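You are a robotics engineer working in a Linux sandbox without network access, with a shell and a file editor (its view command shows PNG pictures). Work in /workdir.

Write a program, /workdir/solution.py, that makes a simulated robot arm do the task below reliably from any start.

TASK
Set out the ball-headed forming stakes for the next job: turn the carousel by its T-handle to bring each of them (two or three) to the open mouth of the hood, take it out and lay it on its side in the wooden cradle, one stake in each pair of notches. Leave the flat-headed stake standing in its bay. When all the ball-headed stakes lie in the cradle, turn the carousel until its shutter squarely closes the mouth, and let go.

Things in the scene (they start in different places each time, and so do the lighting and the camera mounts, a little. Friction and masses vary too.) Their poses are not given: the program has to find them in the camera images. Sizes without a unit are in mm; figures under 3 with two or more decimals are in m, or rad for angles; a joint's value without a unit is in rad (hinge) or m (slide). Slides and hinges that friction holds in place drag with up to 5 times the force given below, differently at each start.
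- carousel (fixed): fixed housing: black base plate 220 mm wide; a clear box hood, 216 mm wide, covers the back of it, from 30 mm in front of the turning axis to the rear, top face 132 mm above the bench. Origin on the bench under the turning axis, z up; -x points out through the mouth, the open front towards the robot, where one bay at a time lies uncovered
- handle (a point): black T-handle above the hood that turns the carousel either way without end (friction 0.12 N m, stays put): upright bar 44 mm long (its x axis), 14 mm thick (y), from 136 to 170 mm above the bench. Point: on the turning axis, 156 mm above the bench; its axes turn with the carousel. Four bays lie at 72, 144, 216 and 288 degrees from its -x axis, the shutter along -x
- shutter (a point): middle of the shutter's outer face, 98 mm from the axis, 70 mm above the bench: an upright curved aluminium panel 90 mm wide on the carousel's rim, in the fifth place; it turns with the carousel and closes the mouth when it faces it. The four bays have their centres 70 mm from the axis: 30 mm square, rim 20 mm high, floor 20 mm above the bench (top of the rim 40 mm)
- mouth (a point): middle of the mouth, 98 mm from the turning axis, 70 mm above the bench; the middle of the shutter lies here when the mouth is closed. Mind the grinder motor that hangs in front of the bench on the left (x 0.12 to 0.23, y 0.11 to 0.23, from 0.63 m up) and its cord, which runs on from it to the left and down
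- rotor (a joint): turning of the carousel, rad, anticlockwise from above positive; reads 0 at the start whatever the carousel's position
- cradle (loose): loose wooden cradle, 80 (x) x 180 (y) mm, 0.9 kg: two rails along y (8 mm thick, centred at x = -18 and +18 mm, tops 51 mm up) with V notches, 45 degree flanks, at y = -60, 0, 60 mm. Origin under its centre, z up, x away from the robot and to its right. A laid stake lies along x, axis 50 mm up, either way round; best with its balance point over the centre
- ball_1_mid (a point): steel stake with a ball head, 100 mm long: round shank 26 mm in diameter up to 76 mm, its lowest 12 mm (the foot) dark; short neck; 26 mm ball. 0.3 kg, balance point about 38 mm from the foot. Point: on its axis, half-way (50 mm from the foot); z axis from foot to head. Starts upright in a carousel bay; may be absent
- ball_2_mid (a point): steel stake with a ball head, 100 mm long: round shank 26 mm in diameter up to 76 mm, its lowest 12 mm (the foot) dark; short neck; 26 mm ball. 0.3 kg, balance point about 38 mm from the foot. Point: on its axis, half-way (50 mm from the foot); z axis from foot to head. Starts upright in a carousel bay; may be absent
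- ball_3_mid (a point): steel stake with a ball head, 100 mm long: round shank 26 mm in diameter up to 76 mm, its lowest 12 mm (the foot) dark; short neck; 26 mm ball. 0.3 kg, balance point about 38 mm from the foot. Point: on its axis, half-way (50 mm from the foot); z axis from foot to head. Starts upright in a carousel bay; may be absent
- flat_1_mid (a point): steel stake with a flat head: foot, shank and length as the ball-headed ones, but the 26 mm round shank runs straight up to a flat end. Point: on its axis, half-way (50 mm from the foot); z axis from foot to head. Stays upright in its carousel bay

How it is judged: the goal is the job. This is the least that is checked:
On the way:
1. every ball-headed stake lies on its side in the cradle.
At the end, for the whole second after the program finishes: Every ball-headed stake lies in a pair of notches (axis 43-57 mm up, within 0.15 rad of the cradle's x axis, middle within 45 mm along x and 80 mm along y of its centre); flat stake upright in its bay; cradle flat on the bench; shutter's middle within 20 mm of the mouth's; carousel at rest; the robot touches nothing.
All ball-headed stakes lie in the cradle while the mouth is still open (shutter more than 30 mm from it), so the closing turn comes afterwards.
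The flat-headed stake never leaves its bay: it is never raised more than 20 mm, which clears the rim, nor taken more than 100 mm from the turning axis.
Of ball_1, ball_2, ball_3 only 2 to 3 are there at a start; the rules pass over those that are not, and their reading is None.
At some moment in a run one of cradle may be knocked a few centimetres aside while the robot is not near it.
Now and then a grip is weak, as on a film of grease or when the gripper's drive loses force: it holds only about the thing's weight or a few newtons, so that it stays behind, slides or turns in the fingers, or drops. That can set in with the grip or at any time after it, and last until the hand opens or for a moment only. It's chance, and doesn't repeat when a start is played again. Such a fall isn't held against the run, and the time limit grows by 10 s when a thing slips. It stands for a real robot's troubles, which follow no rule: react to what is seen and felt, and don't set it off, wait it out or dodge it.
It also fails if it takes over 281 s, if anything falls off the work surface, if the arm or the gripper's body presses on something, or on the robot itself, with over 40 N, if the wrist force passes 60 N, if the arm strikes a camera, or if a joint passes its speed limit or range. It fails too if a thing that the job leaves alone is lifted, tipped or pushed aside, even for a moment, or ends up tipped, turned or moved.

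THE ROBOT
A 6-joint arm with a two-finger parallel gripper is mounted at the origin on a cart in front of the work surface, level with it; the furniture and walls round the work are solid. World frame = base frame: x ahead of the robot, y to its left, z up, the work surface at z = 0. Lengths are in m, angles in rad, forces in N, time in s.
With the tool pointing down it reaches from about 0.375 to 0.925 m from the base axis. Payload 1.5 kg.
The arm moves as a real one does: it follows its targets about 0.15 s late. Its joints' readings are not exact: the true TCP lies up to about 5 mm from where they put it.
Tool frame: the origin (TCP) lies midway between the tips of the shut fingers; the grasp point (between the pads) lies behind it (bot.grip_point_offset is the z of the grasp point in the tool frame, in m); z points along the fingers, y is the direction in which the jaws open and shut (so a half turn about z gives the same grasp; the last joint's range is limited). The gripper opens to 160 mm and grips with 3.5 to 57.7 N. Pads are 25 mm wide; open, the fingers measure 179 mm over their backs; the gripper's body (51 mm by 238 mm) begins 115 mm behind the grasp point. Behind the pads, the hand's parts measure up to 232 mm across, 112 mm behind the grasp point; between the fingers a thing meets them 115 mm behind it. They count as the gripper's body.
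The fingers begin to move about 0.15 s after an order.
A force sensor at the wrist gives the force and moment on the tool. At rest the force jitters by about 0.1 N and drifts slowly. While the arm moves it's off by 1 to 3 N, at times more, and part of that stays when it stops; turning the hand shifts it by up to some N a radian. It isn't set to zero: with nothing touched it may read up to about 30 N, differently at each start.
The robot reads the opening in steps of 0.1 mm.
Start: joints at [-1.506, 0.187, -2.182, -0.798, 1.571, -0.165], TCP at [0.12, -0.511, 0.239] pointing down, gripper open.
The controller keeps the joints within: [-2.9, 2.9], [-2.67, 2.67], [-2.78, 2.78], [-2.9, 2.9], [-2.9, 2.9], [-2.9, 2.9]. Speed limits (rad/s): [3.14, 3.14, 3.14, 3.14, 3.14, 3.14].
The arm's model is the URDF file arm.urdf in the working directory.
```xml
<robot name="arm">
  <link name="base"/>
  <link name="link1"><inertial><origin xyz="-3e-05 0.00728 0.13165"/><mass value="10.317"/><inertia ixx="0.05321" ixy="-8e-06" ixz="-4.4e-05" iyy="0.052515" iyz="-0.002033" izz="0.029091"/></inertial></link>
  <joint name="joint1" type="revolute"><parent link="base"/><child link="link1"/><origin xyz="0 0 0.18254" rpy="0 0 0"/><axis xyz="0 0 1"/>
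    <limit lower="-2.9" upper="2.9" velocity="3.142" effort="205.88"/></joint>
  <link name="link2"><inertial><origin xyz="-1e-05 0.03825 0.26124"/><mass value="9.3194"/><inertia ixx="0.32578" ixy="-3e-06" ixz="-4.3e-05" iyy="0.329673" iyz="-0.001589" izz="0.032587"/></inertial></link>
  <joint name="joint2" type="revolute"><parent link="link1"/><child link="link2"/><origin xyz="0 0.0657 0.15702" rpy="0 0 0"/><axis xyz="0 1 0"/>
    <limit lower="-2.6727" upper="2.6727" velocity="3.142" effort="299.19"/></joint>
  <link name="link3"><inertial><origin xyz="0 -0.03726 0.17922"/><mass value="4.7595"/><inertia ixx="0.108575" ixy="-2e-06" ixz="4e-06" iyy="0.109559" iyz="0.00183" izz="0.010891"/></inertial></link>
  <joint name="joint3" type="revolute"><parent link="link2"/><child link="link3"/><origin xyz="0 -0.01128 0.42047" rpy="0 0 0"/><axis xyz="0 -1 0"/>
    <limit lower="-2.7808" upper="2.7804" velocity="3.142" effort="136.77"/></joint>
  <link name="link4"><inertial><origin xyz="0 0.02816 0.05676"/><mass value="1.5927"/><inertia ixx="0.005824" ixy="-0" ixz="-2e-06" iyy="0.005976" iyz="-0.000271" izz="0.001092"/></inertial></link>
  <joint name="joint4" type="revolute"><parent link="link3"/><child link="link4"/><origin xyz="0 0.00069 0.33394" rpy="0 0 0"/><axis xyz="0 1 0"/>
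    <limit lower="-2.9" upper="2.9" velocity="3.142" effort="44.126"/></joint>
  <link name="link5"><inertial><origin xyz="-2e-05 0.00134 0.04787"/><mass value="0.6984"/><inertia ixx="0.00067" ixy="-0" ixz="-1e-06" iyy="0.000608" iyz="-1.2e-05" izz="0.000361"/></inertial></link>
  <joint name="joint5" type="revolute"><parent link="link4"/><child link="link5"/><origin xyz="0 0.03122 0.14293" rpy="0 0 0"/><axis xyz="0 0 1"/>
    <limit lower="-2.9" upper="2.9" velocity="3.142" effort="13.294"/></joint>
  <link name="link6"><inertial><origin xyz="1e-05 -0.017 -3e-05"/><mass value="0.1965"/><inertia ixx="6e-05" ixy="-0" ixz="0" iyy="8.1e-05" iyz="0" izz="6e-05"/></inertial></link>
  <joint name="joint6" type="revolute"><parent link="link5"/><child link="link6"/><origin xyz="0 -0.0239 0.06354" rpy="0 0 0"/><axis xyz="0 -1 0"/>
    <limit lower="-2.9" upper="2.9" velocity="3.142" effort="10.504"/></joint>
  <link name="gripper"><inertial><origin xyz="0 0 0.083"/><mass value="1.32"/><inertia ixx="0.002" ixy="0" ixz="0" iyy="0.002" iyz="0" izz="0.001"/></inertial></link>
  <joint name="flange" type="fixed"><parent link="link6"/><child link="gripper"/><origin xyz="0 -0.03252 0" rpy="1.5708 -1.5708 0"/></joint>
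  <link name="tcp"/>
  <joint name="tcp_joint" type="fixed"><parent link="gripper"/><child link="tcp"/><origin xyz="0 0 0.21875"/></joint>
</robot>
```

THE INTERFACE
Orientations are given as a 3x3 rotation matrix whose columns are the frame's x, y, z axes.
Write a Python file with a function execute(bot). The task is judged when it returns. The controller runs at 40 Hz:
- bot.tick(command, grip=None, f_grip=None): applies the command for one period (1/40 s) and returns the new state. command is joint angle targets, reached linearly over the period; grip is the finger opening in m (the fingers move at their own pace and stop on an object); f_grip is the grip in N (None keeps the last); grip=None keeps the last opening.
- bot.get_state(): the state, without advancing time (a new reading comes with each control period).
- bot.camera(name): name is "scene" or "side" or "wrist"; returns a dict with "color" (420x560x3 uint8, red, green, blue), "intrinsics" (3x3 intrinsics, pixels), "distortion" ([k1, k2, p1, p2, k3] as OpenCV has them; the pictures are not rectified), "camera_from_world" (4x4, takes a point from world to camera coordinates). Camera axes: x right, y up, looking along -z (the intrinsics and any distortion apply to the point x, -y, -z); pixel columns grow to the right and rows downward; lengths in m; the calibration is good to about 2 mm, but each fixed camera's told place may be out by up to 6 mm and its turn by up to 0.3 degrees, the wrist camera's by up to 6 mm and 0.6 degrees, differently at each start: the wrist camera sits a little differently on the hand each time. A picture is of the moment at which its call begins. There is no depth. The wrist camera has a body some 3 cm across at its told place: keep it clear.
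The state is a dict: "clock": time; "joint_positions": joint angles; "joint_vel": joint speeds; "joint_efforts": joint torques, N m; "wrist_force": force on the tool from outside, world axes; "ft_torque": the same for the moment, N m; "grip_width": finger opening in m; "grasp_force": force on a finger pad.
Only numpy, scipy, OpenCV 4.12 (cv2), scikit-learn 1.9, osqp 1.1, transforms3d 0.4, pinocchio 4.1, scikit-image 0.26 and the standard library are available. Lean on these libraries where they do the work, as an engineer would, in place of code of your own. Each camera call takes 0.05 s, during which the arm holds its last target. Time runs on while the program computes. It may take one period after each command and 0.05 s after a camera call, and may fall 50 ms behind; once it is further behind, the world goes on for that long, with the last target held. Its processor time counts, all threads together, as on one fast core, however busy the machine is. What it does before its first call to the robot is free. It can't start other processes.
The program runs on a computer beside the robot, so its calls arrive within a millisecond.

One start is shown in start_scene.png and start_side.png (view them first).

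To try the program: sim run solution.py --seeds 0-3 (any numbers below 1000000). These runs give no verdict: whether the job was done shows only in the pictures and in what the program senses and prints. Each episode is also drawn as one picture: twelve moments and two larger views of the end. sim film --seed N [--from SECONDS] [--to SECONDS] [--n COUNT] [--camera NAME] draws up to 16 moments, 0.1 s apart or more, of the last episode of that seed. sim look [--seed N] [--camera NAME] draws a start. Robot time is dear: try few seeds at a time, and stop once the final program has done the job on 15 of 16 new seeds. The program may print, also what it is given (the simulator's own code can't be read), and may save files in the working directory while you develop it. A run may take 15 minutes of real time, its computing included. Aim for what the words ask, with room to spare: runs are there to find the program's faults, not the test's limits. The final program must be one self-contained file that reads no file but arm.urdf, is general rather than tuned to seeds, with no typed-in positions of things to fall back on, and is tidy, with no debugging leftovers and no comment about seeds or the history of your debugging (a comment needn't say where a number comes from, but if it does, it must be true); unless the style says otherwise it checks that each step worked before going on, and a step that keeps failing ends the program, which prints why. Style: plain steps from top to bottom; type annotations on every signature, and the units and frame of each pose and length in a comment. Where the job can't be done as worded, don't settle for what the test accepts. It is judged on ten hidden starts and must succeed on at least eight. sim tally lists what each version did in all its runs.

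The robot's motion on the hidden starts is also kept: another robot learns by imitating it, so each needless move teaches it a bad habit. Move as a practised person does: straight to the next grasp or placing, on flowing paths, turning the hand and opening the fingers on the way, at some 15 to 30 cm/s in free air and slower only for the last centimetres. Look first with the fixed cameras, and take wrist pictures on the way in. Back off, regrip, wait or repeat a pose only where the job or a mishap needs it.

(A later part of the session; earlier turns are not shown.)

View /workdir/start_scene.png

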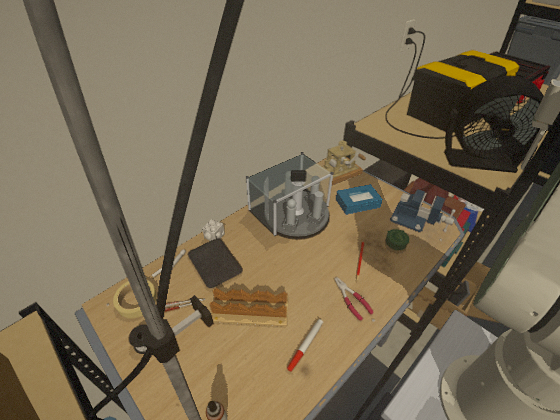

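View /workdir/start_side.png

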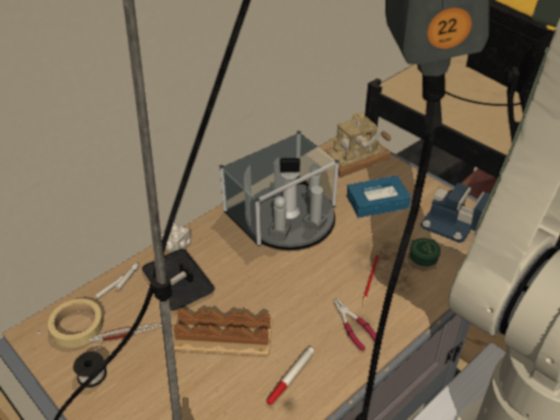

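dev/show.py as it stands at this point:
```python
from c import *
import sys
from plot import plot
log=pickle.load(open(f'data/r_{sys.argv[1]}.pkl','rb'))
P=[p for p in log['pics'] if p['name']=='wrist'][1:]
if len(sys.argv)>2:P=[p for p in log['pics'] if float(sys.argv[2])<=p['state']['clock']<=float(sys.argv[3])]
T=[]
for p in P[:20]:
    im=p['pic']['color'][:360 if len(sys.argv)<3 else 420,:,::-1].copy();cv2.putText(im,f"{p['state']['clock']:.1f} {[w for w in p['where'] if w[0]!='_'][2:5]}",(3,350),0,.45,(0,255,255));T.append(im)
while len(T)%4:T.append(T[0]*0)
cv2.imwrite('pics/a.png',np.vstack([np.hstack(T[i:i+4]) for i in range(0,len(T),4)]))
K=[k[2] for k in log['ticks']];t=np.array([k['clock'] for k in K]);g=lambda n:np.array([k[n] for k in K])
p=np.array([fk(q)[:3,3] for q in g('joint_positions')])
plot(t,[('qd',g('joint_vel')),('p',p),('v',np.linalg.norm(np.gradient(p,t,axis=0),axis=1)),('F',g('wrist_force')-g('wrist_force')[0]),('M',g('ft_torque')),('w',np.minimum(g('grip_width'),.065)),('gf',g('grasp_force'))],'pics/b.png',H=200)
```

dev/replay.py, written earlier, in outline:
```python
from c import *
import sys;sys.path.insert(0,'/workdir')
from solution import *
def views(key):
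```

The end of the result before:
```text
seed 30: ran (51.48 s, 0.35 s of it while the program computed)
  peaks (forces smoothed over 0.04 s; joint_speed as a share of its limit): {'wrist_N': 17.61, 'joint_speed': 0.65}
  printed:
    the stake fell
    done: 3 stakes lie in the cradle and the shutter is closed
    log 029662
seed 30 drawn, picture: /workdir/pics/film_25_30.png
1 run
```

```bash
cd /workdir && grep -v read_heads data/n_029662.txt | cut -c1-90; python dev/show.py 029662
```

View /workdir/pics/a.png

View /workdir/pics/b.png

```text
0.1 find_housing 0.85 [0.6524, -0.1184, 0.0, -0.1047, 0.0]
0.1 fit_cradle 0.95 [0.4858, 0.1685, 0.0, -0.8877, 0.0]
2.8 fit_handle 1.00 [0.6532, -0.1084, -0.0039, 0.6574, 0.0]
2.8 look_at_carousel [0.6532, -0.1084, -0.0039, -0.0945] off 0.752
2.8 fit_shutter 0.12 [0.6532, -0.1084, -0.0049, 0.6214, 0.0]
2.8 fit_shutter 0.42 [0.6532, -0.1084, -0.0029, 3.769, 0.0]
2.8 next_slot 2 of [2, 3, 4]
2.8 next_slot 2 of [2, 3, 4]
3.7 fit_handle 1.00 [0.651, -0.1146, -0.0027, 0.6245, 0.0]
3.7 look_at_carousel [0.651, -0.1146, -0.0027, -0.0892] off -2.428
5.0 GRIP ('weak', 0.4, 99)
5.9 twist_handle -0.09 True
6.4 next_slot 2 of [2, 3, 4]
8.1 fit_handle 1.00 [0.6505, -0.1138, -0.0026, 0.5338, 0.0]
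8.1 look_at_carousel [0.6505, -0.1138, -0.0026, -0.0994] off -2.508
8.1 fit_ball 0.67 [0.5798, -0.1102, 0.0674, 0.0, 0.0]
9.5 GRIP (0.0268, 0.05, 0.9)
10.0 still_held True
13.8 fit_handle 1.00 [0.6504, -0.115, -0.0012, 0.5713, 0.0]
13.8 look_at_carousel [0.6504, -0.115, -0.0012, -0.0948] off -2.475
13.8 fit_ball 0.76 [0.5805, -0.1115, 0.0688, 0.0, 0.0]
13.8 next_slot 2 of [2, 3, 4]
13.8 next_slot 2 of [2, 3, 4]
15.2 fit_handle 1.00 [0.651, -0.1143, -0.0026, 0.5316, 0.0]
15.2 look_at_carousel [0.651, -0.1143, -0.0026, -0.0958] off -2.514
15.2 fit_ball 0.73 [0.5808, -0.1105, 0.0674, 0.0, 0.0]
16.6 GRIP ('weak', 0.05, 99)
17.1 still_held True
18.4 fit_cradle 0.96 [0.4854, 0.1685, 0.0, -0.8869, 0.0]
18.9 fit_held 0.85 [0.0085, 0.0, -0.013, 0.0, 2.3038]
19.0 fit_cradle 0.92 [0.4838, 0.1694, -0.0009, -0.8767, 0.0]
20.6 set_down above lowest 0.0033
21.0 fit_laid 0.97 [0.008, 0.0585, 0.05, 0.0, 1.5708]
21.0 next_slot 3 of [3, 4]
21.0 next_slot 3 of [3, 4]
22.6 fit_handle 0.94 [0.651, -0.1157, -0.0023, 0.7111, 0.0]
22.6 look_at_carousel [0.651, -0.1157, -0.0023, -0.0965] off -2.334
23.9 GRIP None
25.6 twist_handle -1.44 True
26.1 next_slot 3 of [3, 4]
27.4 fit_handle 1.00 [0.6502, -0.1141, -0.0025, 2.4197, 0.0]
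27.4 look_at_carousel [0.6502, -0.1141, -0.0025, -0.0956] off 2.515
27.4 fit_ball 0.72 [0.58, -0.1085, 0.0675, 0.0, 0.0]
28.7 GRIP ('weak', 1.2, 99)
29.2 still_held True
30.4 fit_cradle 0.97 [0.4853, 0.1686, 0.0, -0.8837, 0.0]
30.9 fit_held 0.86 [0.0085, 0.0, -0.013, 0.0, 2.3038]
30.9 fit_cradle 0.99 [0.4827, 0.1698, -0.0009, -0.8693, 0.0]
32.5 set_down above lowest 0.0040
32.9 fit_laid 0.97 [0.008, 0.06, 0.05, 0.0, 1.5708]
32.9 fit_laid 0.99 [0.008, 0.0, 0.05, 0.0, 1.5708]
32.9 next_slot 4 of [4]
32.9 next_slot 4 of [4]
34.5 fit_handle 1.00 [0.6517, -0.1167, -0.0029, 2.4179, 0.0]
34.5 look_at_carousel [0.6517, -0.1167, -0.0029, -0.0906] off 2.509
35.8 GRIP None
37.2 twist_handle -1.25 True
37.7 next_slot 4 of [4]
39.2 fit_handle 1.00 [0.6505, -0.114, -0.0027, 1.1807, 0.0]
39.2 look_at_carousel [0.6505, -0.114, -0.0027, -0.0924] off 1.273
39.2 fit_ball 0.78 [0.5802, -0.1092, 0.0673, 0.0, 0.0]
40.6 GRIP None
41.1 still_held True
42.2 fit_cradle 0.96 [0.4854, 0.1685, 0.0, -0.886, 0.0]
42.8 fit_held 0.85 [0.0085, 0.0, -0.013, 0.0, 2.3038]
42.8 fit_cradle 0.96 [0.4821, 0.1697, -0.0009, -0.8708, 0.0]
44.2 set_down above lowest 0.0061
44.5 fit_laid 0.87 [0.008, 0.0615, 0.05, 0.0, 1.5708]
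44.6 fit_laid 0.99 [0.006, 0.0015, 0.05, 0.0, 1.5708]
44.6 fit_laid 0.98 [0.008, -0.06, 0.05, 0.0, 1.5708]
44.6 next_slot 0 of []
46.4 fit_handle 1.00 [0.6512, -0.1157, -0.0026, 1.1402, 0.0]
46.5 look_at_carousel [0.6512, -0.1157, -0.0026, -0.0951] off 1.235
47.8 GRIP None
49.2 twist_handle -1.24 True
50.1 fit_handle 1.00 [0.6507, -0.1145, -0.0007, 3.0694, 0.0]
50.1 look_at_carousel [0.6507, -0.1145, -0.0007, -0.0963] off 0.024
```

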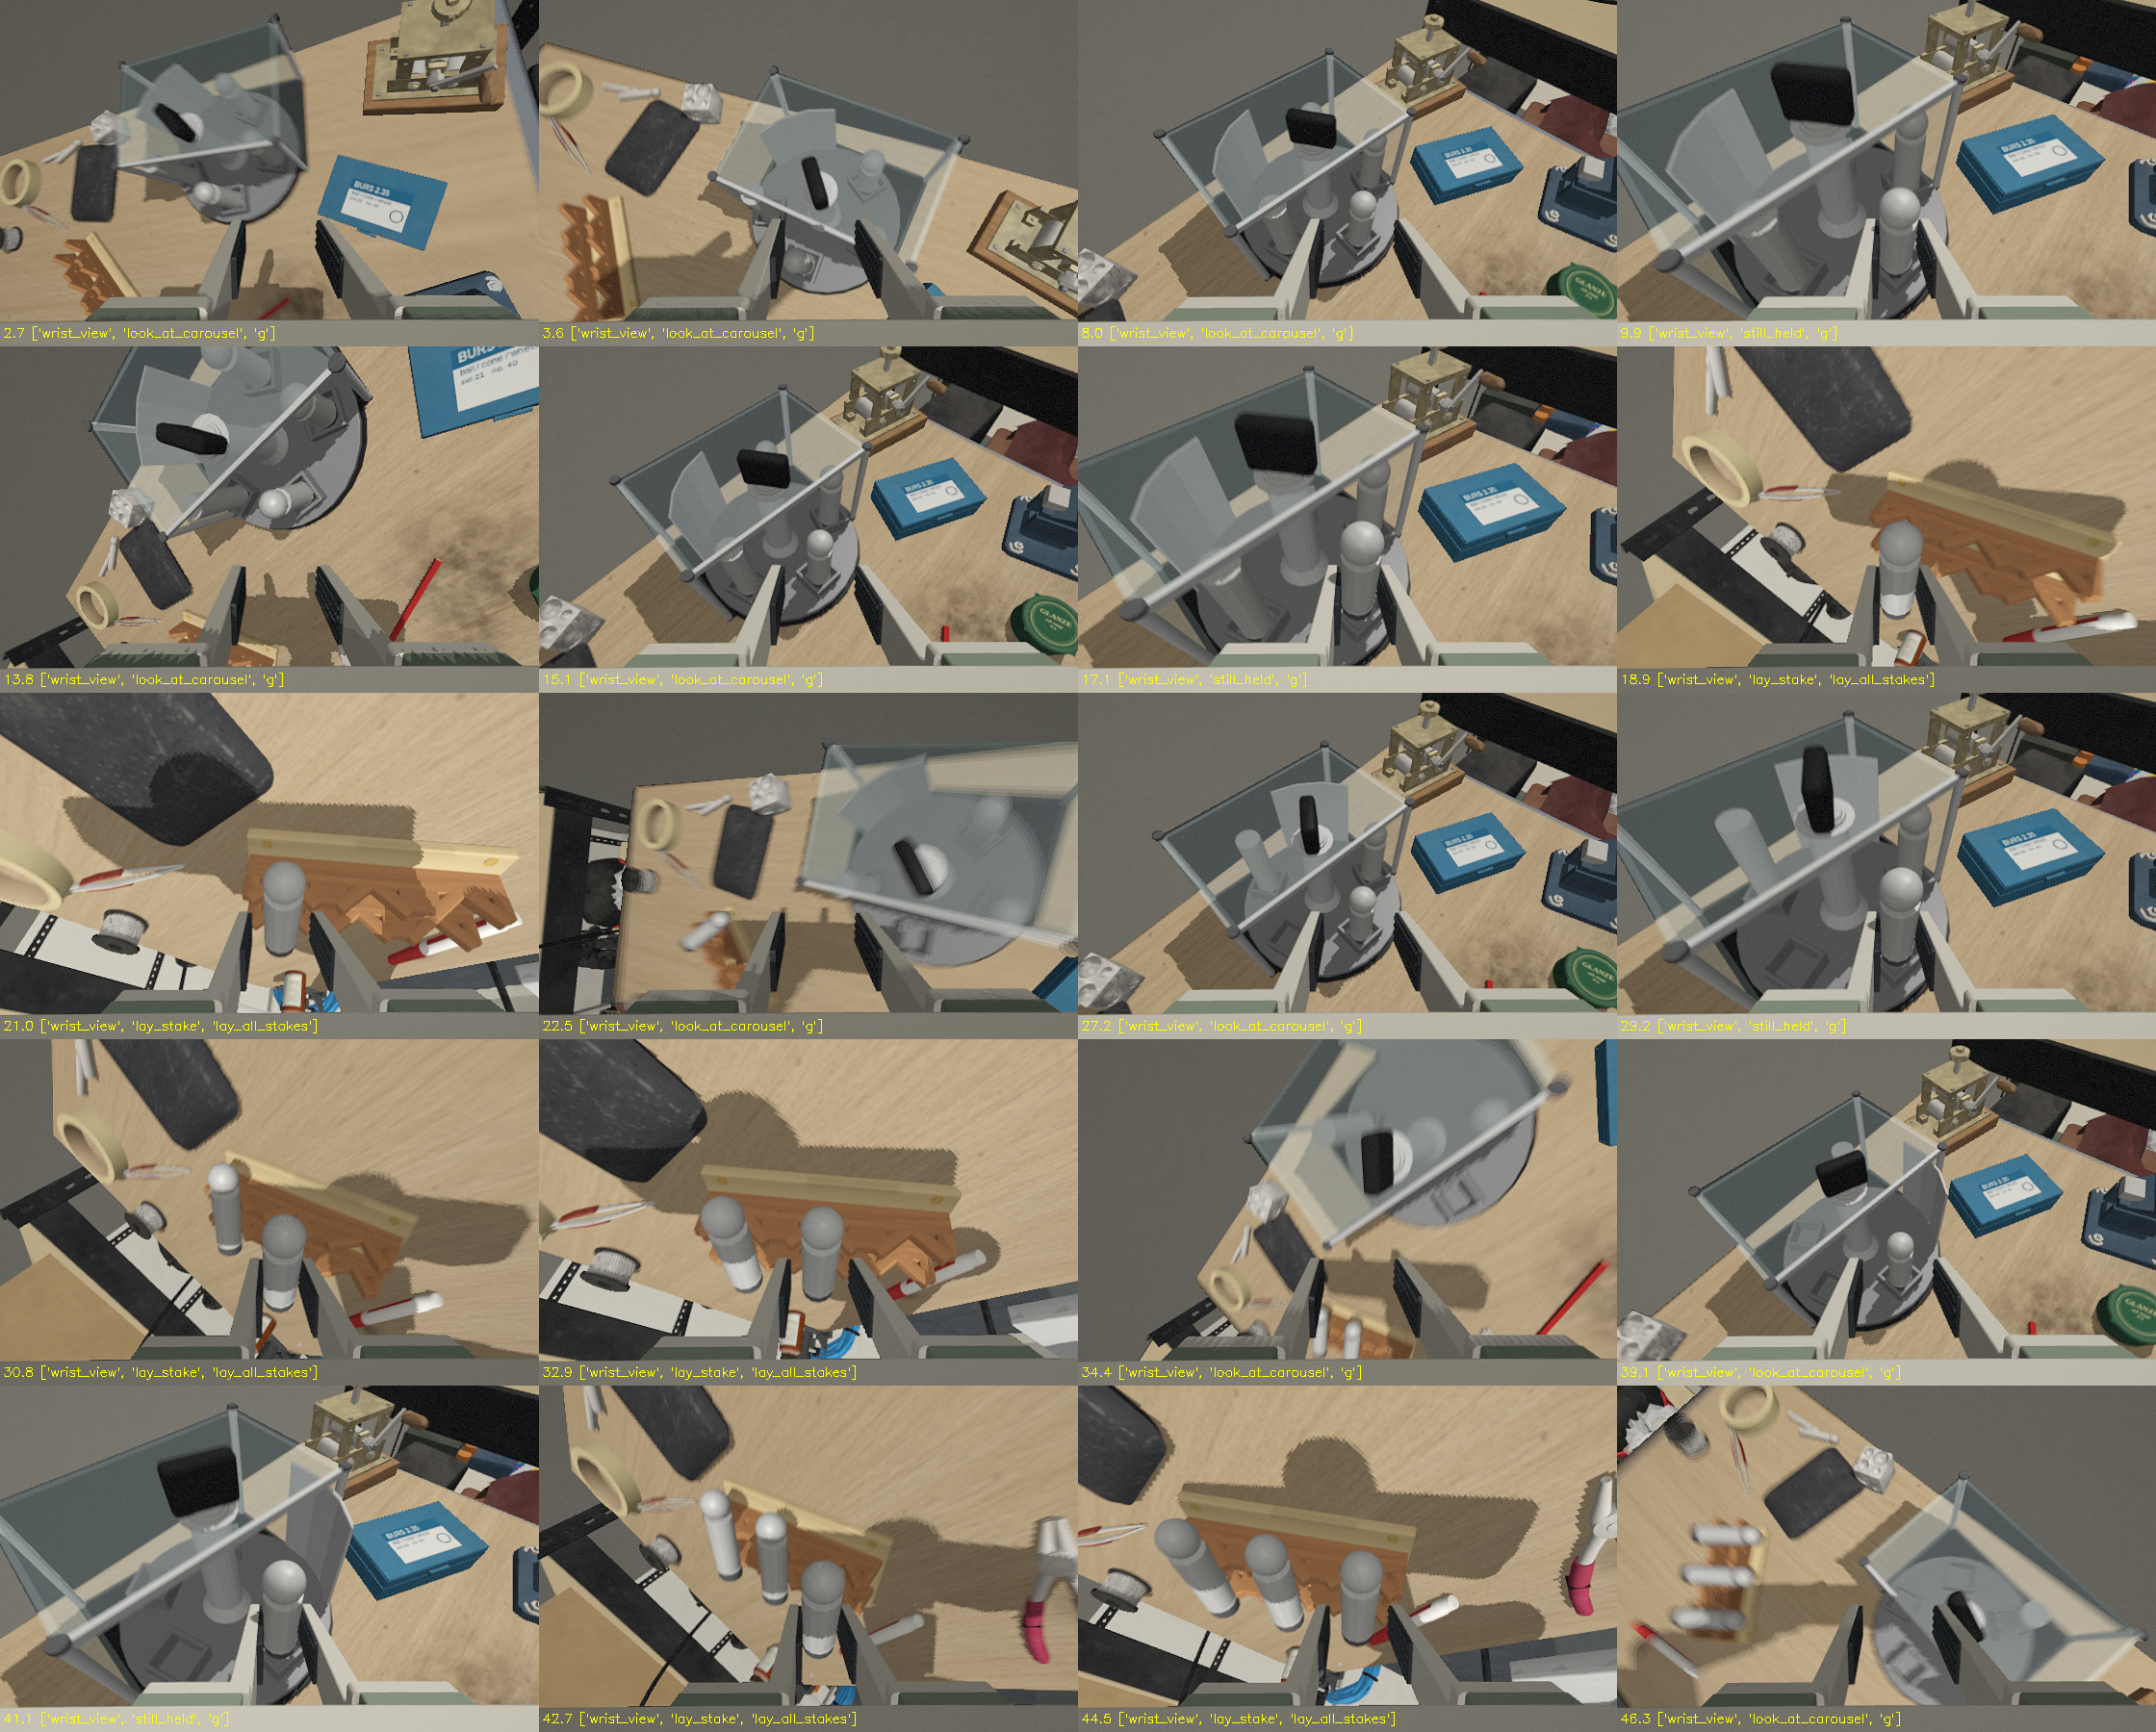

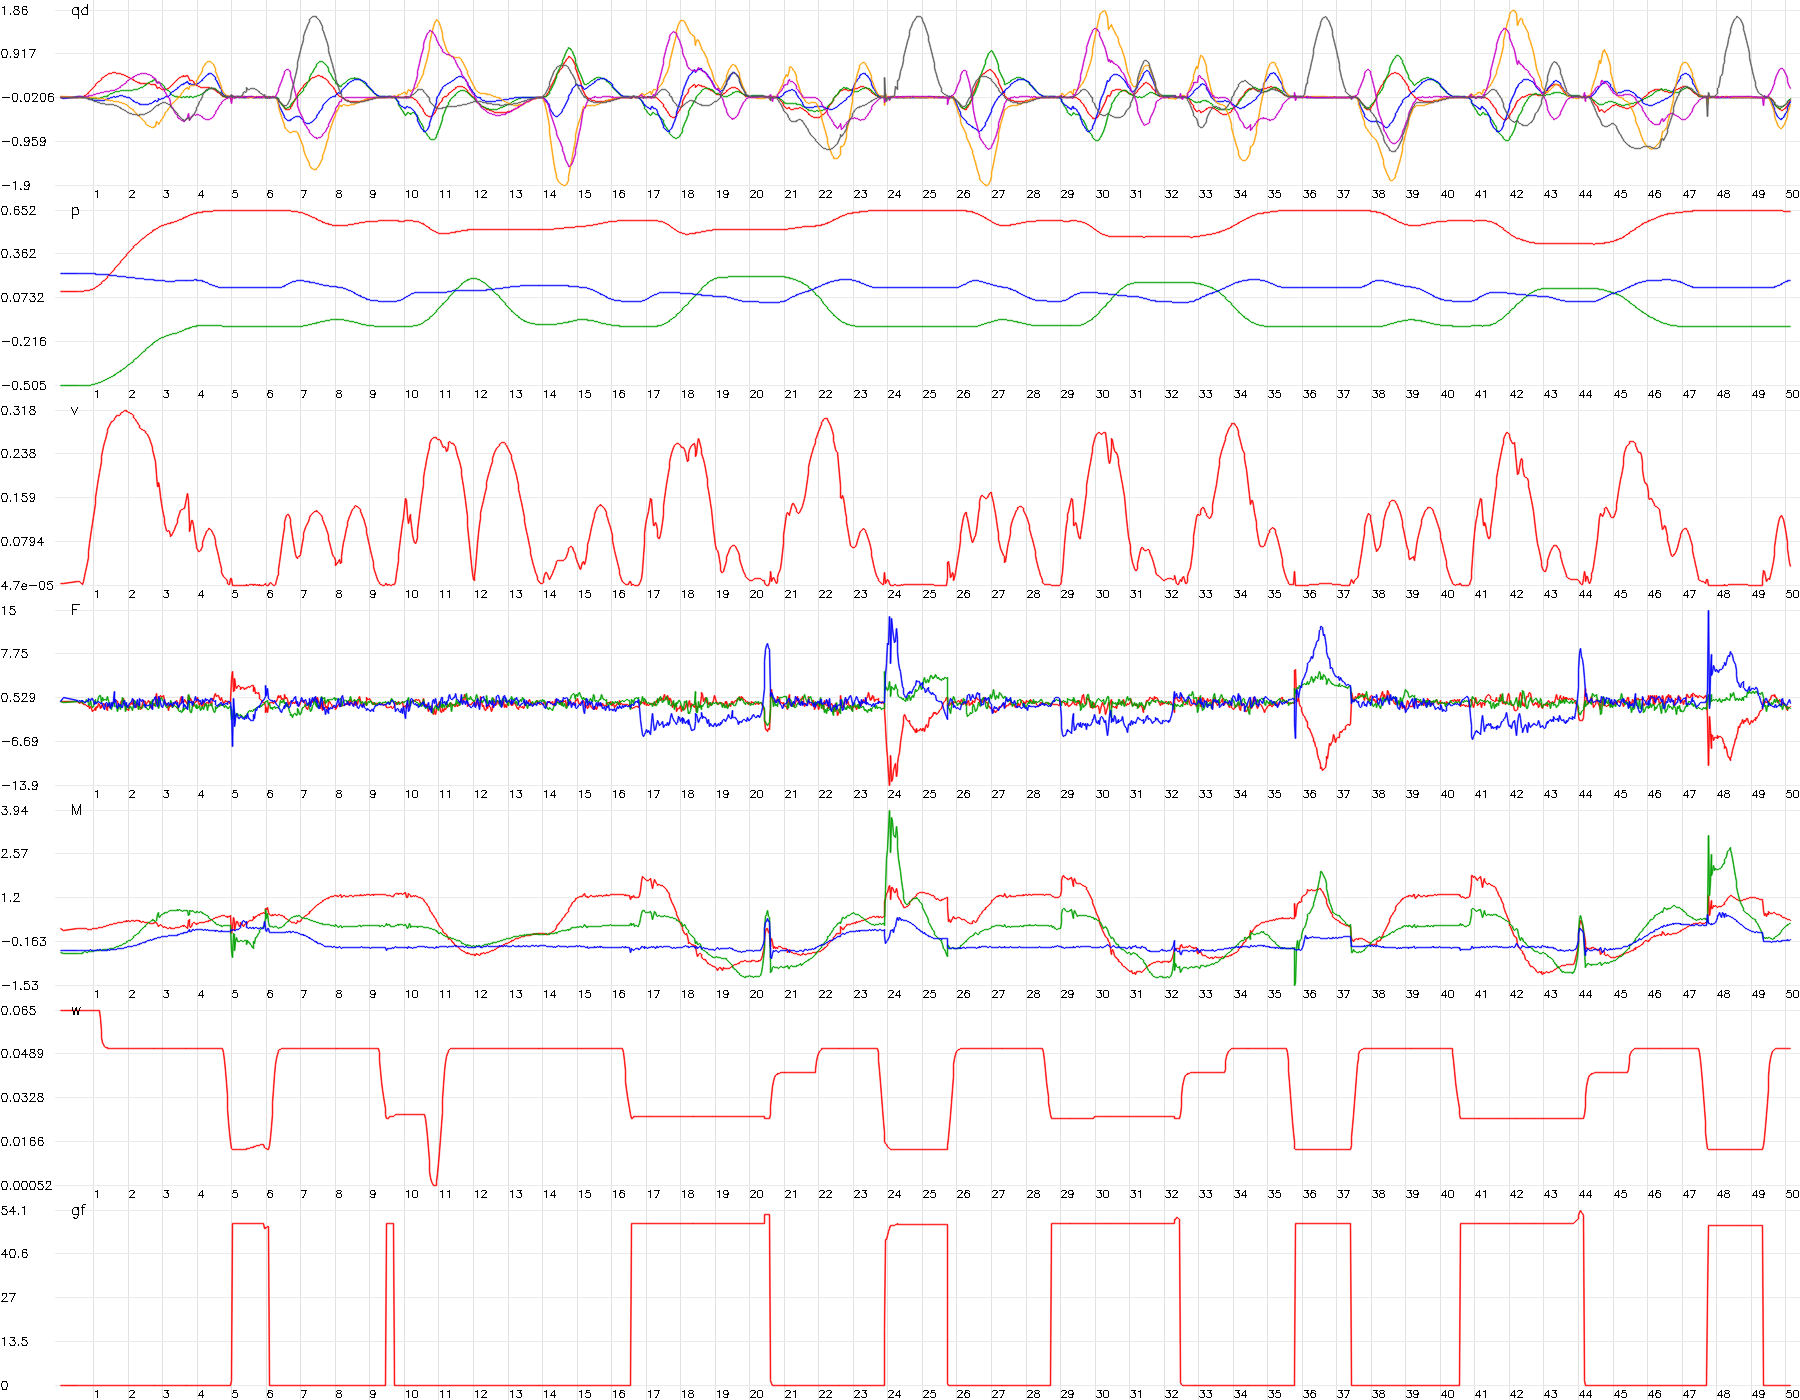

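```bash
cd /workdir && cat > dev/blur.py <<'E'
from replay import *
for key in sys.argv[1:]:
    log=pickle.load(open(f'data/r_{key}.pkl','rb'));W=[p for p in log['pics'] if p['name']=='wrist'][1:]
    V,H,C,m,q=views(key);print(key)
    for v,p in zip(V,W):
        st=p['state'];T1=fk(st['joint_positions']-.01*st['joint_vel']);w=copy.copy(v);w.camera_from_world=m@np.linalg.inv(T1)
        if 'look_at_carousel' in v.where:
            pts=np.vstack([placed(H,HOUSING[0]),placed(H,[(0,0,.156)])])
        elif 'lay_stake' in v.where: pts=placed(C,np.vstack(RAILS))
        else: continue
        flow=(v.project(pts)-w.project(pts))/.01
        s=f"{v.t:5.1f} {[x for x in v.where if x in('survey','turn_to_mouth','take_stake','lay_stake','close_shutter','spot_loose')][0]:14s} flow {np.linalg.norm(flow,axis=1).mean():4.0f} px/s"
        if 'look_at_carousel' in v.where:
            for d in (0,.01,.02):
                w.camera_from_world=m@np.linalg.inv(fk(st['joint_positions']-d*st['joint_vel']))
                a,h=fit_housing(w,H,.015,.04,.004);b,r=fit_handle(w,h);s+=f' | {a:.2f} {h[0]:.4f} {h[1]:.4f} {h[2]:.4f} {h[3]:.3f} {r[3]:.3f}'
        print(s)
E
python dev/blur.py 029662 172135 141233 082110 054454 028719 065874 035530 002770 | grep -v lay_stake
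```

```text
029662
  2.7 survey         flow  257 px/s | 0.81 0.6532 -0.1084 -0.0039 -0.095 0.657 | 0.81 0.6518 -0.1110 -0.0048 -0.100 0.649 | 0.81 0.6505 -0.1136 -0.0057 -0.104 0.646
  3.6 turn_to_mouth  flow  132 px/s | 0.91 0.6511 -0.1146 -0.0027 -0.090 0.624 | 0.90 0.6501 -0.1151 -0.0024 -0.100 0.614 | 0.89 0.6493 -0.1156 -0.0021 -0.109 0.605
  8.0 take_stake     flow   51 px/s | 0.87 0.6505 -0.1140 -0.0026 -0.099 0.535 | 0.87 0.6508 -0.1138 -0.0027 -0.096 0.539 | 0.86 0.6512 -0.1135 -0.0028 -0.094 0.545
 13.8 spot_loose     flow   18 px/s | 0.88 0.6504 -0.1150 -0.0012 -0.095 0.571 | 0.88 0.6504 -0.1148 -0.0013 -0.095 0.571 | 0.87 0.6504 -0.1147 -0.0013 -0.095 0.571
 15.1 take_stake     flow   58 px/s | 0.90 0.6510 -0.1143 -0.0026 -0.096 0.532 | 0.89 0.6511 -0.1140 -0.0033 -0.098 0.537 | 0.88 0.6511 -0.1137 -0.0039 -0.100 0.541
 22.5 turn_to_mouth  flow  631 px/s | 0.73 0.6518 -0.1158 -0.0032 -0.086 0.706 | 0.72 0.6485 -0.1128 -0.0046 -0.107 0.623 | 0.55 0.6487 -0.1130 -0.0023 -0.087 0.637
 27.2 take_stake     flow   55 px/s | 0.89 0.6501 -0.1141 -0.0025 -0.095 2.418 | 0.89 0.6508 -0.1140 -0.0026 -0.097 2.420 | 0.89 0.6514 -0.1139 -0.0027 -0.097 2.420
 34.4 turn_to_mouth  flow  524 px/s | 0.79 0.6517 -0.1166 -0.0028 -0.091 2.417 | 0.80 0.6501 -0.1134 -0.0037 -0.092 2.413 | 0.76 0.6486 -0.1107 -0.0038 -0.089 2.410
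 39.1 take_stake     flow   58 px/s | 0.83 0.6504 -0.1140 -0.0026 -0.092 1.182 | 0.83 0.6508 -0.1141 -0.0025 -0.097 1.174 | 0.83 0.6511 -0.1141 -0.0024 -0.103 1.167
 46.3 turn_to_mouth  flow  329 px/s | 0.76 0.6512 -0.1157 -0.0026 -0.096 1.140 | 0.79 0.6493 -0.1138 -0.0038 -0.110 1.124 | 0.79 0.6473 -0.1117 -0.0049 -0.126 1.083
 50.1 close_shutter  flow   30 px/s | 0.66 0.6506 -0.1145 -0.0007 -0.096 3.070 | 0.66 0.6505 -0.1147 -0.0010 -0.096 3.069 | 0.66 0.6504 -0.1148 -0.0014 -0.096 3.067
172135
  2.7 survey         flow  262 px/s | 0.85 0.6686 -0.1033 -0.0032 -0.214 1.151 | 0.84 0.6673 -0.1060 -0.0042 -0.218 1.150 | 0.80 0.6661 -0.1085 -0.0053 -0.222 1.146
  4.4 turn_to_mouth  flow  138 px/s | 0.90 0.6686 -0.1032 -0.0013 -0.215 1.150 | 0.91 0.6683 -0.1036 -0.0010 -0.203 1.162 | 0.90 0.6680 -0.1040 -0.0008 -0.191 1.173
  8.4 take_stake     flow   65 px/s | 0.88 0.6692 -0.1035 -0.0033 -0.219 1.677 | 0.89 0.6698 -0.1037 -0.0036 -0.225 1.672 | 0.88 0.6703 -0.1038 -0.0037 -0.230 1.668
 15.7 turn_to_mouth  flow  760 px/s | 0.81 0.6685 -0.1037 -0.0013 -0.213 1.644 | 0.80 0.6681 -0.1001 -0.0021 -0.204 1.651 | 0.79 0.6677 -0.0963 -0.0029 -0.196 1.659
 21.0 take_stake     flow   32 px/s | 0.86 0.6692 -0.1033 -0.0033 -0.220 0.415 | 0.87 0.6694 -0.1033 -0.0033 -0.223 0.415 | 0.87 0.6695 -0.1032 -0.0031 -0.226 0.411
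 28.0 turn_to_mouth  flow  609 px/s | 0.92 0.6681 -0.1050 -0.0010 -0.214 0.442 | 0.89 0.6660 -0.1023 -0.0031 -0.221 0.438 | 0.86 0.6639 -0.0997 -0.0050 -0.228 0.428
 32.6 take_stake     flow   50 px/s | 0.88 0.6692 -0.1035 -0.0034 -0.219 2.314 | 0.87 0.6698 -0.1034 -0.0037 -0.221 2.314 | 0.84 0.6702 -0.1034 -0.0036 -0.221 2.326
 40.0 spot_loose     flow   58 px/s | 0.87 0.6681 -0.1048 -0.0012 -0.211 2.311 | 0.86 0.6679 -0.1046 -0.0013 -0.211 2.311 | 0.85 0.6678 -0.1043 -0.0015 -0.211 2.312
 42.8 turn_to_mouth  flow   88 px/s | 0.95 0.6694 -0.1050 -0.0017 -0.218 2.322 | 0.95 0.6690 -0.1047 -0.0018 -0.227 2.316 | 0.94 0.6685 -0.1043 -0.0019 -0.236 2.310
 47.9 close_shutter  flow   32 px/s | 0.79 0.6682 -0.1040 -0.0007 -0.214 2.925 | 0.78 0.6681 -0.1041 -0.0011 -0.214 2.922 | 0.78 0.6680 -0.1043 -0.0015 -0.214 2.923
141233
  2.6 survey         flow  266 px/s | 0.83 0.6519 -0.1113 -0.0028 -0.114 2.905 | 0.81 0.6507 -0.1139 -0.0039 -0.119 2.894 | 0.78 0.6494 -0.1167 -0.0050 -0.123 2.888
  3.5 turn_to_mouth  flow   81 px/s | 0.67 0.6511 -0.1130 -0.0018 -0.112 2.905 | 0.67 0.6503 -0.1137 -0.0017 -0.109 2.908 | 0.67 0.6494 -0.1143 -0.0014 -0.107 2.913
  8.8 take_stake     flow   61 px/s | 0.77 0.6532 -0.1121 -0.0041 -0.118 1.150 | 0.77 0.6535 -0.1122 -0.0038 -0.123 1.144 | 0.78 0.6540 -0.1122 -0.0039 -0.129 1.132
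 16.7 turn_to_mouth  flow  324 px/s | 0.90 0.6515 -0.1138 -0.0019 -0.112 1.167 | 0.87 0.6498 -0.1118 -0.0030 -0.127 1.091 | 0.79 0.6482 -0.1098 -0.0043 -0.143 1.061
 22.6 take_stake     flow   64 px/s | 0.86 0.6529 -0.1121 -0.0037 -0.119 1.785 | 0.85 0.6535 -0.1122 -0.0037 -0.123 1.781 | 0.84 0.6543 -0.1122 -0.0038 -0.128 1.777
 29.9 turn_to_mouth  flow  604 px/s | 0.75 0.6521 -0.1122 -0.0014 -0.113 1.768 | 0.73 0.6511 -0.1088 -0.0024 -0.108 1.770 | 0.70 0.6500 -0.1055 -0.0032 -0.103 1.777
 33.7 close_shutter  flow   32 px/s | 0.79 0.6515 -0.1128 -0.0015 -0.112 3.020 | 0.79 0.6513 -0.1130 -0.0019 -0.112 3.021 | 0.79 0.6512 -0.1131 -0.0024 -0.112 3.021
082110
  2.8 survey         flow  263 px/s | 0.87 0.6721 -0.1053 -0.0025 -0.221 0.541 | 0.87 0.6708 -0.1079 -0.0034 -0.226 0.534 | 0.85 0.6694 -0.1105 -0.0043 -0.229 0.527
  3.7 turn_to_mouth  flow  125 px/s | 0.76 0.6719 -0.1063 -0.0017 -0.220 0.523 | 0.75 0.6710 -0.1069 -0.0015 -0.228 0.515 | 0.77 0.6701 -0.1074 -0.0013 -0.235 0.511
  8.1 take_stake     flow   56 px/s | 0.85 0.6725 -0.1050 -0.0028 -0.223 0.391 | 0.79 0.6728 -0.1045 -0.0027 -0.220 0.395 | 0.76 0.6732 -0.1043 -0.0027 -0.218 0.402
 15.2 turn_to_mouth  flow  708 px/s | 0.83 0.6718 -0.1063 -0.0007 -0.221 0.416 | 0.81 0.6696 -0.1038 -0.0027 -0.229 0.406 | 0.74 0.6675 -0.1013 -0.0046 -0.237 0.402
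 19.7 take_stake     flow   48 px/s | 0.85 0.6724 -0.1052 -0.0027 -0.223 2.300 | 0.83 0.6732 -0.1052 -0.0031 -0.224 2.312 | 0.82 0.6738 -0.1052 -0.0035 -0.225 2.312
 26.9 turn_to_mouth  flow  580 px/s | 0.78 0.6719 -0.1056 -0.0010 -0.221 2.290 | 0.74 0.6707 -0.1032 -0.0018 -0.219 2.293 | 0.70 0.6695 -0.1007 -0.0027 -0.217 2.291
 31.6 take_stake     flow   52 px/s | 0.77 0.6725 -0.1051 -0.0027 -0.222 1.046 | 0.79 0.6730 -0.1052 -0.0029 -0.227 1.037 | 0.79 0.6734 -0.1052 -0.0029 -0.232 1.038
 39.1 turn_to_mouth  flow  395 px/s | 0.76 0.6719 -0.1069 -0.0008 -0.220 1.030 | 0.75 0.6698 -0.1045 -0.0015 -0.239 1.017 | 0.69 0.6680 -0.1024 -0.0029 -0.254 1.002
 42.9 close_shutter  flow   32 px/s | 0.61 0.6719 -0.1059 -0.0006 -0.219 2.937 | 0.61 0.6718 -0.1060 -0.0009 -0.220 2.938 | 0.61 0.6717 -0.1061 -0.0012 -0.220 2.934
054454
  2.7 survey         flow  259 px/s | 0.84 0.6662 -0.1125 -0.0023 -0.218 1.530 | 0.85 0.6649 -0.1153 -0.0033 -0.220 1.528 | 0.83 0.6635 -0.1181 -0.0042 -0.226 1.528
  4.0 turn_to_mouth  flow  163 px/s | 0.91 0.6659 -0.1134 -0.0015 -0.214 1.527 | 0.91 0.6654 -0.1136 -0.0011 -0.201 1.536 | 0.91 0.6648 -0.1139 -0.0006 -0.187 1.550
  8.2 take_stake     flow   61 px/s | 0.81 0.6667 -0.1124 -0.0029 -0.216 1.067 | 0.82 0.6671 -0.1126 -0.0030 -0.222 1.057 | 0.81 0.6674 -0.1126 -0.0031 -0.229 1.051
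 15.4 turn_to_mouth  flow  668 px/s | 0.87 0.6663 -0.1127 -0.0012 -0.214 1.048 | 0.87 0.6664 -0.1085 -0.0018 -0.202 1.060 | 0.84 0.6665 -0.1043 -0.0023 -0.191 1.070
 19.8 take_stake     flow   50 px/s | 0.87 0.6665 -0.1122 -0.0027 -0.217 2.308 | 0.87 0.6671 -0.1122 -0.0029 -0.219 2.309 | 0.85 0.6676 -0.1121 -0.0030 -0.220 2.309
 26.9 turn_to_mouth  flow  536 px/s | 0.70 0.6659 -0.1128 -0.0010 -0.217 2.287 | 0.66 0.6647 -0.1102 -0.0018 -0.214 2.284 | 0.63 0.6635 -0.1077 -0.0026 -0.210 2.296
 31.9 take_stake     flow   46 px/s | 0.85 0.6664 -0.1118 -0.0024 -0.217 0.388 | 0.83 0.6668 -0.1115 -0.0024 -0.215 0.393 | 0.81 0.6671 -0.1112 -0.0023 -0.213 0.397
 39.3 turn_to_mouth  flow  315 px/s | 0.89 0.6665 -0.1133 -0.0013 -0.216 0.437 | 0.89 0.6667 -0.1108 -0.0014 -0.204 0.450 | 0.89 0.6668 -0.1082 -0.0014 -0.192 0.461
 44.3 close_shutter  flow   31 px/s | 0.55 0.6662 -0.1129 -0.0010 -0.216 2.911 | 0.54 0.6661 -0.1131 -0.0014 -0.215 2.914 | 0.52 0.6660 -0.1133 -0.0018 -0.215 2.914
028719
  2.7 survey         flow  272 px/s | 0.81 0.6472 -0.1248 -0.0024 -0.231 1.961 | 0.80 0.6459 -0.1275 -0.0035 -0.236 1.960 | 0.79 0.6446 -0.1303 -0.0047 -0.241 1.956
  3.6 turn_to_mouth  flow  162 px/s | 0.88 0.6467 -0.1259 -0.0016 -0.232 1.968 | 0.87 0.6459 -0.1263 -0.0008 -0.218 1.983 | 0.84 0.6450 -0.1266 -0.0000 -0.205 1.995
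  7.3 take_stake     flow  147 px/s | 0.88 0.6472 -0.1253 -0.0025 -0.230 1.674 | 0.87 0.6488 -0.1251 -0.0027 -0.241 1.665 | 0.85 0.6502 -0.1247 -0.0028 -0.251 1.656
 16.2 turn_to_mouth  flow  119 px/s | 0.89 0.6471 -0.1265 -0.0014 -0.231 1.672 | 0.88 0.6465 -0.1257 -0.0015 -0.243 1.660 | 0.88 0.6460 -0.1249 -0.0016 -0.253 1.648
 21.7 take_stake     flow  128 px/s | 0.87 0.6471 -0.1254 -0.0024 -0.230 2.298 | 0.86 0.6485 -0.1252 -0.0029 -0.231 2.301 | 0.84 0.6499 -0.1249 -0.0033 -0.232 2.302
 29.4 turn_to_mouth  flow  388 px/s | 0.90 0.6469 -0.1254 -0.0016 -0.231 2.296 | 0.89 0.6459 -0.1228 -0.0020 -0.228 2.293 | 0.88 0.6449 -0.1202 -0.0024 -0.225 2.294
 33.9 take_stake     flow  157 px/s | 0.74 0.6479 -0.1245 -0.0031 -0.231 1.036 | 0.75 0.6487 -0.1251 -0.0030 -0.246 1.022 | 0.73 0.6498 -0.1249 -0.0031 -0.262 1.006
 41.6 turn_to_mouth  flow  212 px/s | 0.87 0.6465 -0.1267 -0.0010 -0.232 1.054 | 0.87 0.6454 -0.1252 -0.0017 -0.247 1.030 | 0.88 0.6447 -0.1235 -0.0030 -0.261 1.006
 45.4 close_shutter  flow   31 px/s | 0.60 0.6471 -0.1254 -0.0011 -0.232 2.928 | 0.60 0.6469 -0.1256 -0.0015 -0.232 2.927 | 0.59 0.6468 -0.1258 -0.0019 -0.231 2.926
065874
  2.8 survey         flow  254 px/s | 0.76 0.6754 -0.0938 -0.0028 -0.228 3.009 | 0.75 0.6740 -0.0965 -0.0034 -0.232 3.004 | 0.74 0.6727 -0.0991 -0.0043 -0.236 2.993
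  3.7 turn_to_mouth  flow   74 px/s | 0.76 0.6750 -0.0949 -0.0019 -0.227 2.998 | 0.76 0.6741 -0.0954 -0.0018 -0.226 3.000 | 0.76 0.6732 -0.0959 -0.0016 -0.224 3.007
  7.3 take_stake     flow  138 px/s | 0.76 0.6755 -0.0944 -0.0027 -0.227 2.303 | 0.74 0.6768 -0.0940 -0.0029 -0.227 2.303 | 0.68 0.6782 -0.0937 -0.0031 -0.227 2.310
 15.1 turn_to_mouth  flow  523 px/s | 0.85 0.6753 -0.0945 -0.0014 -0.226 2.297 | 0.84 0.6742 -0.0915 -0.0022 -0.226 2.297 | 0.80 0.6729 -0.0886 -0.0025 -0.225 2.295
 19.6 take_stake     flow  161 px/s | 0.71 0.6759 -0.0943 -0.0030 -0.226 1.028 | 0.68 0.6769 -0.0942 -0.0032 -0.241 1.010 | 0.66 0.6780 -0.0938 -0.0029 -0.256 0.996
 27.6 turn_to_mouth  flow  200 px/s | 0.77 0.6752 -0.0956 -0.0019 -0.227 1.045 | 0.77 0.6743 -0.0944 -0.0026 -0.240 1.028 | 0.76 0.6734 -0.0931 -0.0033 -0.253 1.011
 33.2 take_stake     flow  147 px/s | 0.76 0.6757 -0.0942 -0.0028 -0.227 1.669 | 0.73 0.6772 -0.0939 -0.0031 -0.237 1.659 | 0.68 0.6786 -0.0937 -0.0032 -0.247 1.650
 40.7 turn_to_mouth  flow  436 px/s | 0.79 0.6754 -0.0946 -0.0015 -0.226 1.645 | 0.79 0.6749 -0.0917 -0.0018 -0.217 1.654 | 0.78 0.6743 -0.0887 -0.0021 -0.209 1.662
 44.5 close_shutter  flow   32 px/s | 0.53 0.6751 -0.0944 -0.0006 -0.227 2.909 | 0.54 0.6750 -0.0946 -0.0010 -0.227 2.916 | 0.54 0.6748 -0.0948 -0.0014 -0.226 2.915
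035530
  2.8 survey         flow  252 px/s | 0.75 0.6747 -0.1031 -0.0031 -0.220 2.052 | 0.75 0.6733 -0.1059 -0.0040 -0.224 2.047 | 0.74 0.6720 -0.1084 -0.0049 -0.228 2.043
  4.6 turn_to_mouth  flow  139 px/s | 0.77 0.6752 -0.1053 -0.0017 -0.222 2.070 | 0.76 0.6745 -0.1051 -0.0016 -0.237 2.057 | 0.77 0.6740 -0.1051 -0.0016 -0.249 2.042
 10.5 take_stake     flow  136 px/s | 0.80 0.6747 -0.1035 -0.0027 -0.219 2.304 | 0.78 0.6761 -0.1032 -0.0030 -0.220 2.307 | 0.74 0.6775 -0.1029 -0.0034 -0.220 2.312
 17.7 turn_to_mouth  flow  381 px/s | 0.83 0.6745 -0.1036 -0.0016 -0.219 2.295 | 0.82 0.6733 -0.1012 -0.0020 -0.220 2.296 | 0.82 0.6720 -0.0987 -0.0024 -0.220 2.294
 22.1 take_stake     flow  160 px/s | 0.69 0.6748 -0.1039 -0.0023 -0.218 1.039 | 0.68 0.6758 -0.1037 -0.0024 -0.232 1.022 | 0.65 0.6767 -0.1037 -0.0022 -0.247 1.010
 30.7 turn_to_mouth  flow  178 px/s | 0.79 0.6743 -0.1052 -0.0019 -0.220 1.055 | 0.79 0.6735 -0.1040 -0.0023 -0.232 1.040 | 0.79 0.6726 -0.1030 -0.0028 -0.245 1.026
 34.4 close_shutter  flow   33 px/s | 0.58 0.6746 -0.1039 -0.0012 -0.222 2.930 | 0.58 0.6745 -0.1040 -0.0016 -0.221 2.928 | 0.57 0.6743 -0.1043 -0.0020 -0.220 2.925
002770
  2.7 survey         flow  253 px/s | 0.89 0.6716 -0.1120 -0.0034 -0.054 2.753 | 0.87 0.6702 -0.1148 -0.0042 -0.059 2.741 | 0.86 0.6689 -0.1171 -0.0053 -0.063 2.733
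  3.6 turn_to_mouth  flow   79 px/s | 0.91 0.6705 -0.1146 -0.0020 -0.055 2.728 | 0.92 0.6698 -0.1154 -0.0016 -0.051 2.736 | 0.91 0.6690 -0.1161 -0.0011 -0.046 2.745
  7.2 take_stake     flow  120 px/s | 0.92 0.6702 -0.1145 -0.0027 -0.054 2.477 | 0.93 0.6714 -0.1140 -0.0031 -0.055 2.479 | 0.90 0.6727 -0.1136 -0.0033 -0.055 2.481
 14.6 turn_to_mouth  flow  438 px/s | 0.93 0.6711 -0.1154 -0.0020 -0.052 2.466 | 0.93 0.6695 -0.1126 -0.0027 -0.055 2.459 | 0.91 0.6678 -0.1099 -0.0033 -0.059 2.459
 19.0 take_stake     flow  165 px/s | 0.87 0.6708 -0.1144 -0.0031 -0.051 1.209 | 0.86 0.6719 -0.1140 -0.0031 -0.067 1.192 | 0.83 0.6729 -0.1137 -0.0029 -0.082 1.178
 27.1 turn_to_mouth  flow  150 px/s | 0.92 0.6709 -0.1159 -0.0020 -0.051 1.235 | 0.93 0.6701 -0.1151 -0.0023 -0.063 1.223 | 0.93 0.6693 -0.1143 -0.0027 -0.075 1.209
 30.9 close_shutter  flow   29 px/s | 0.58 0.6708 -0.1147 -0.0014 -0.054 -0.063 | 0.58 0.6707 -0.1149 -0.0017 -0.054 -0.058 | 0.58 0.6706 -0.1151 -0.0021 -0.053 -0.059
```

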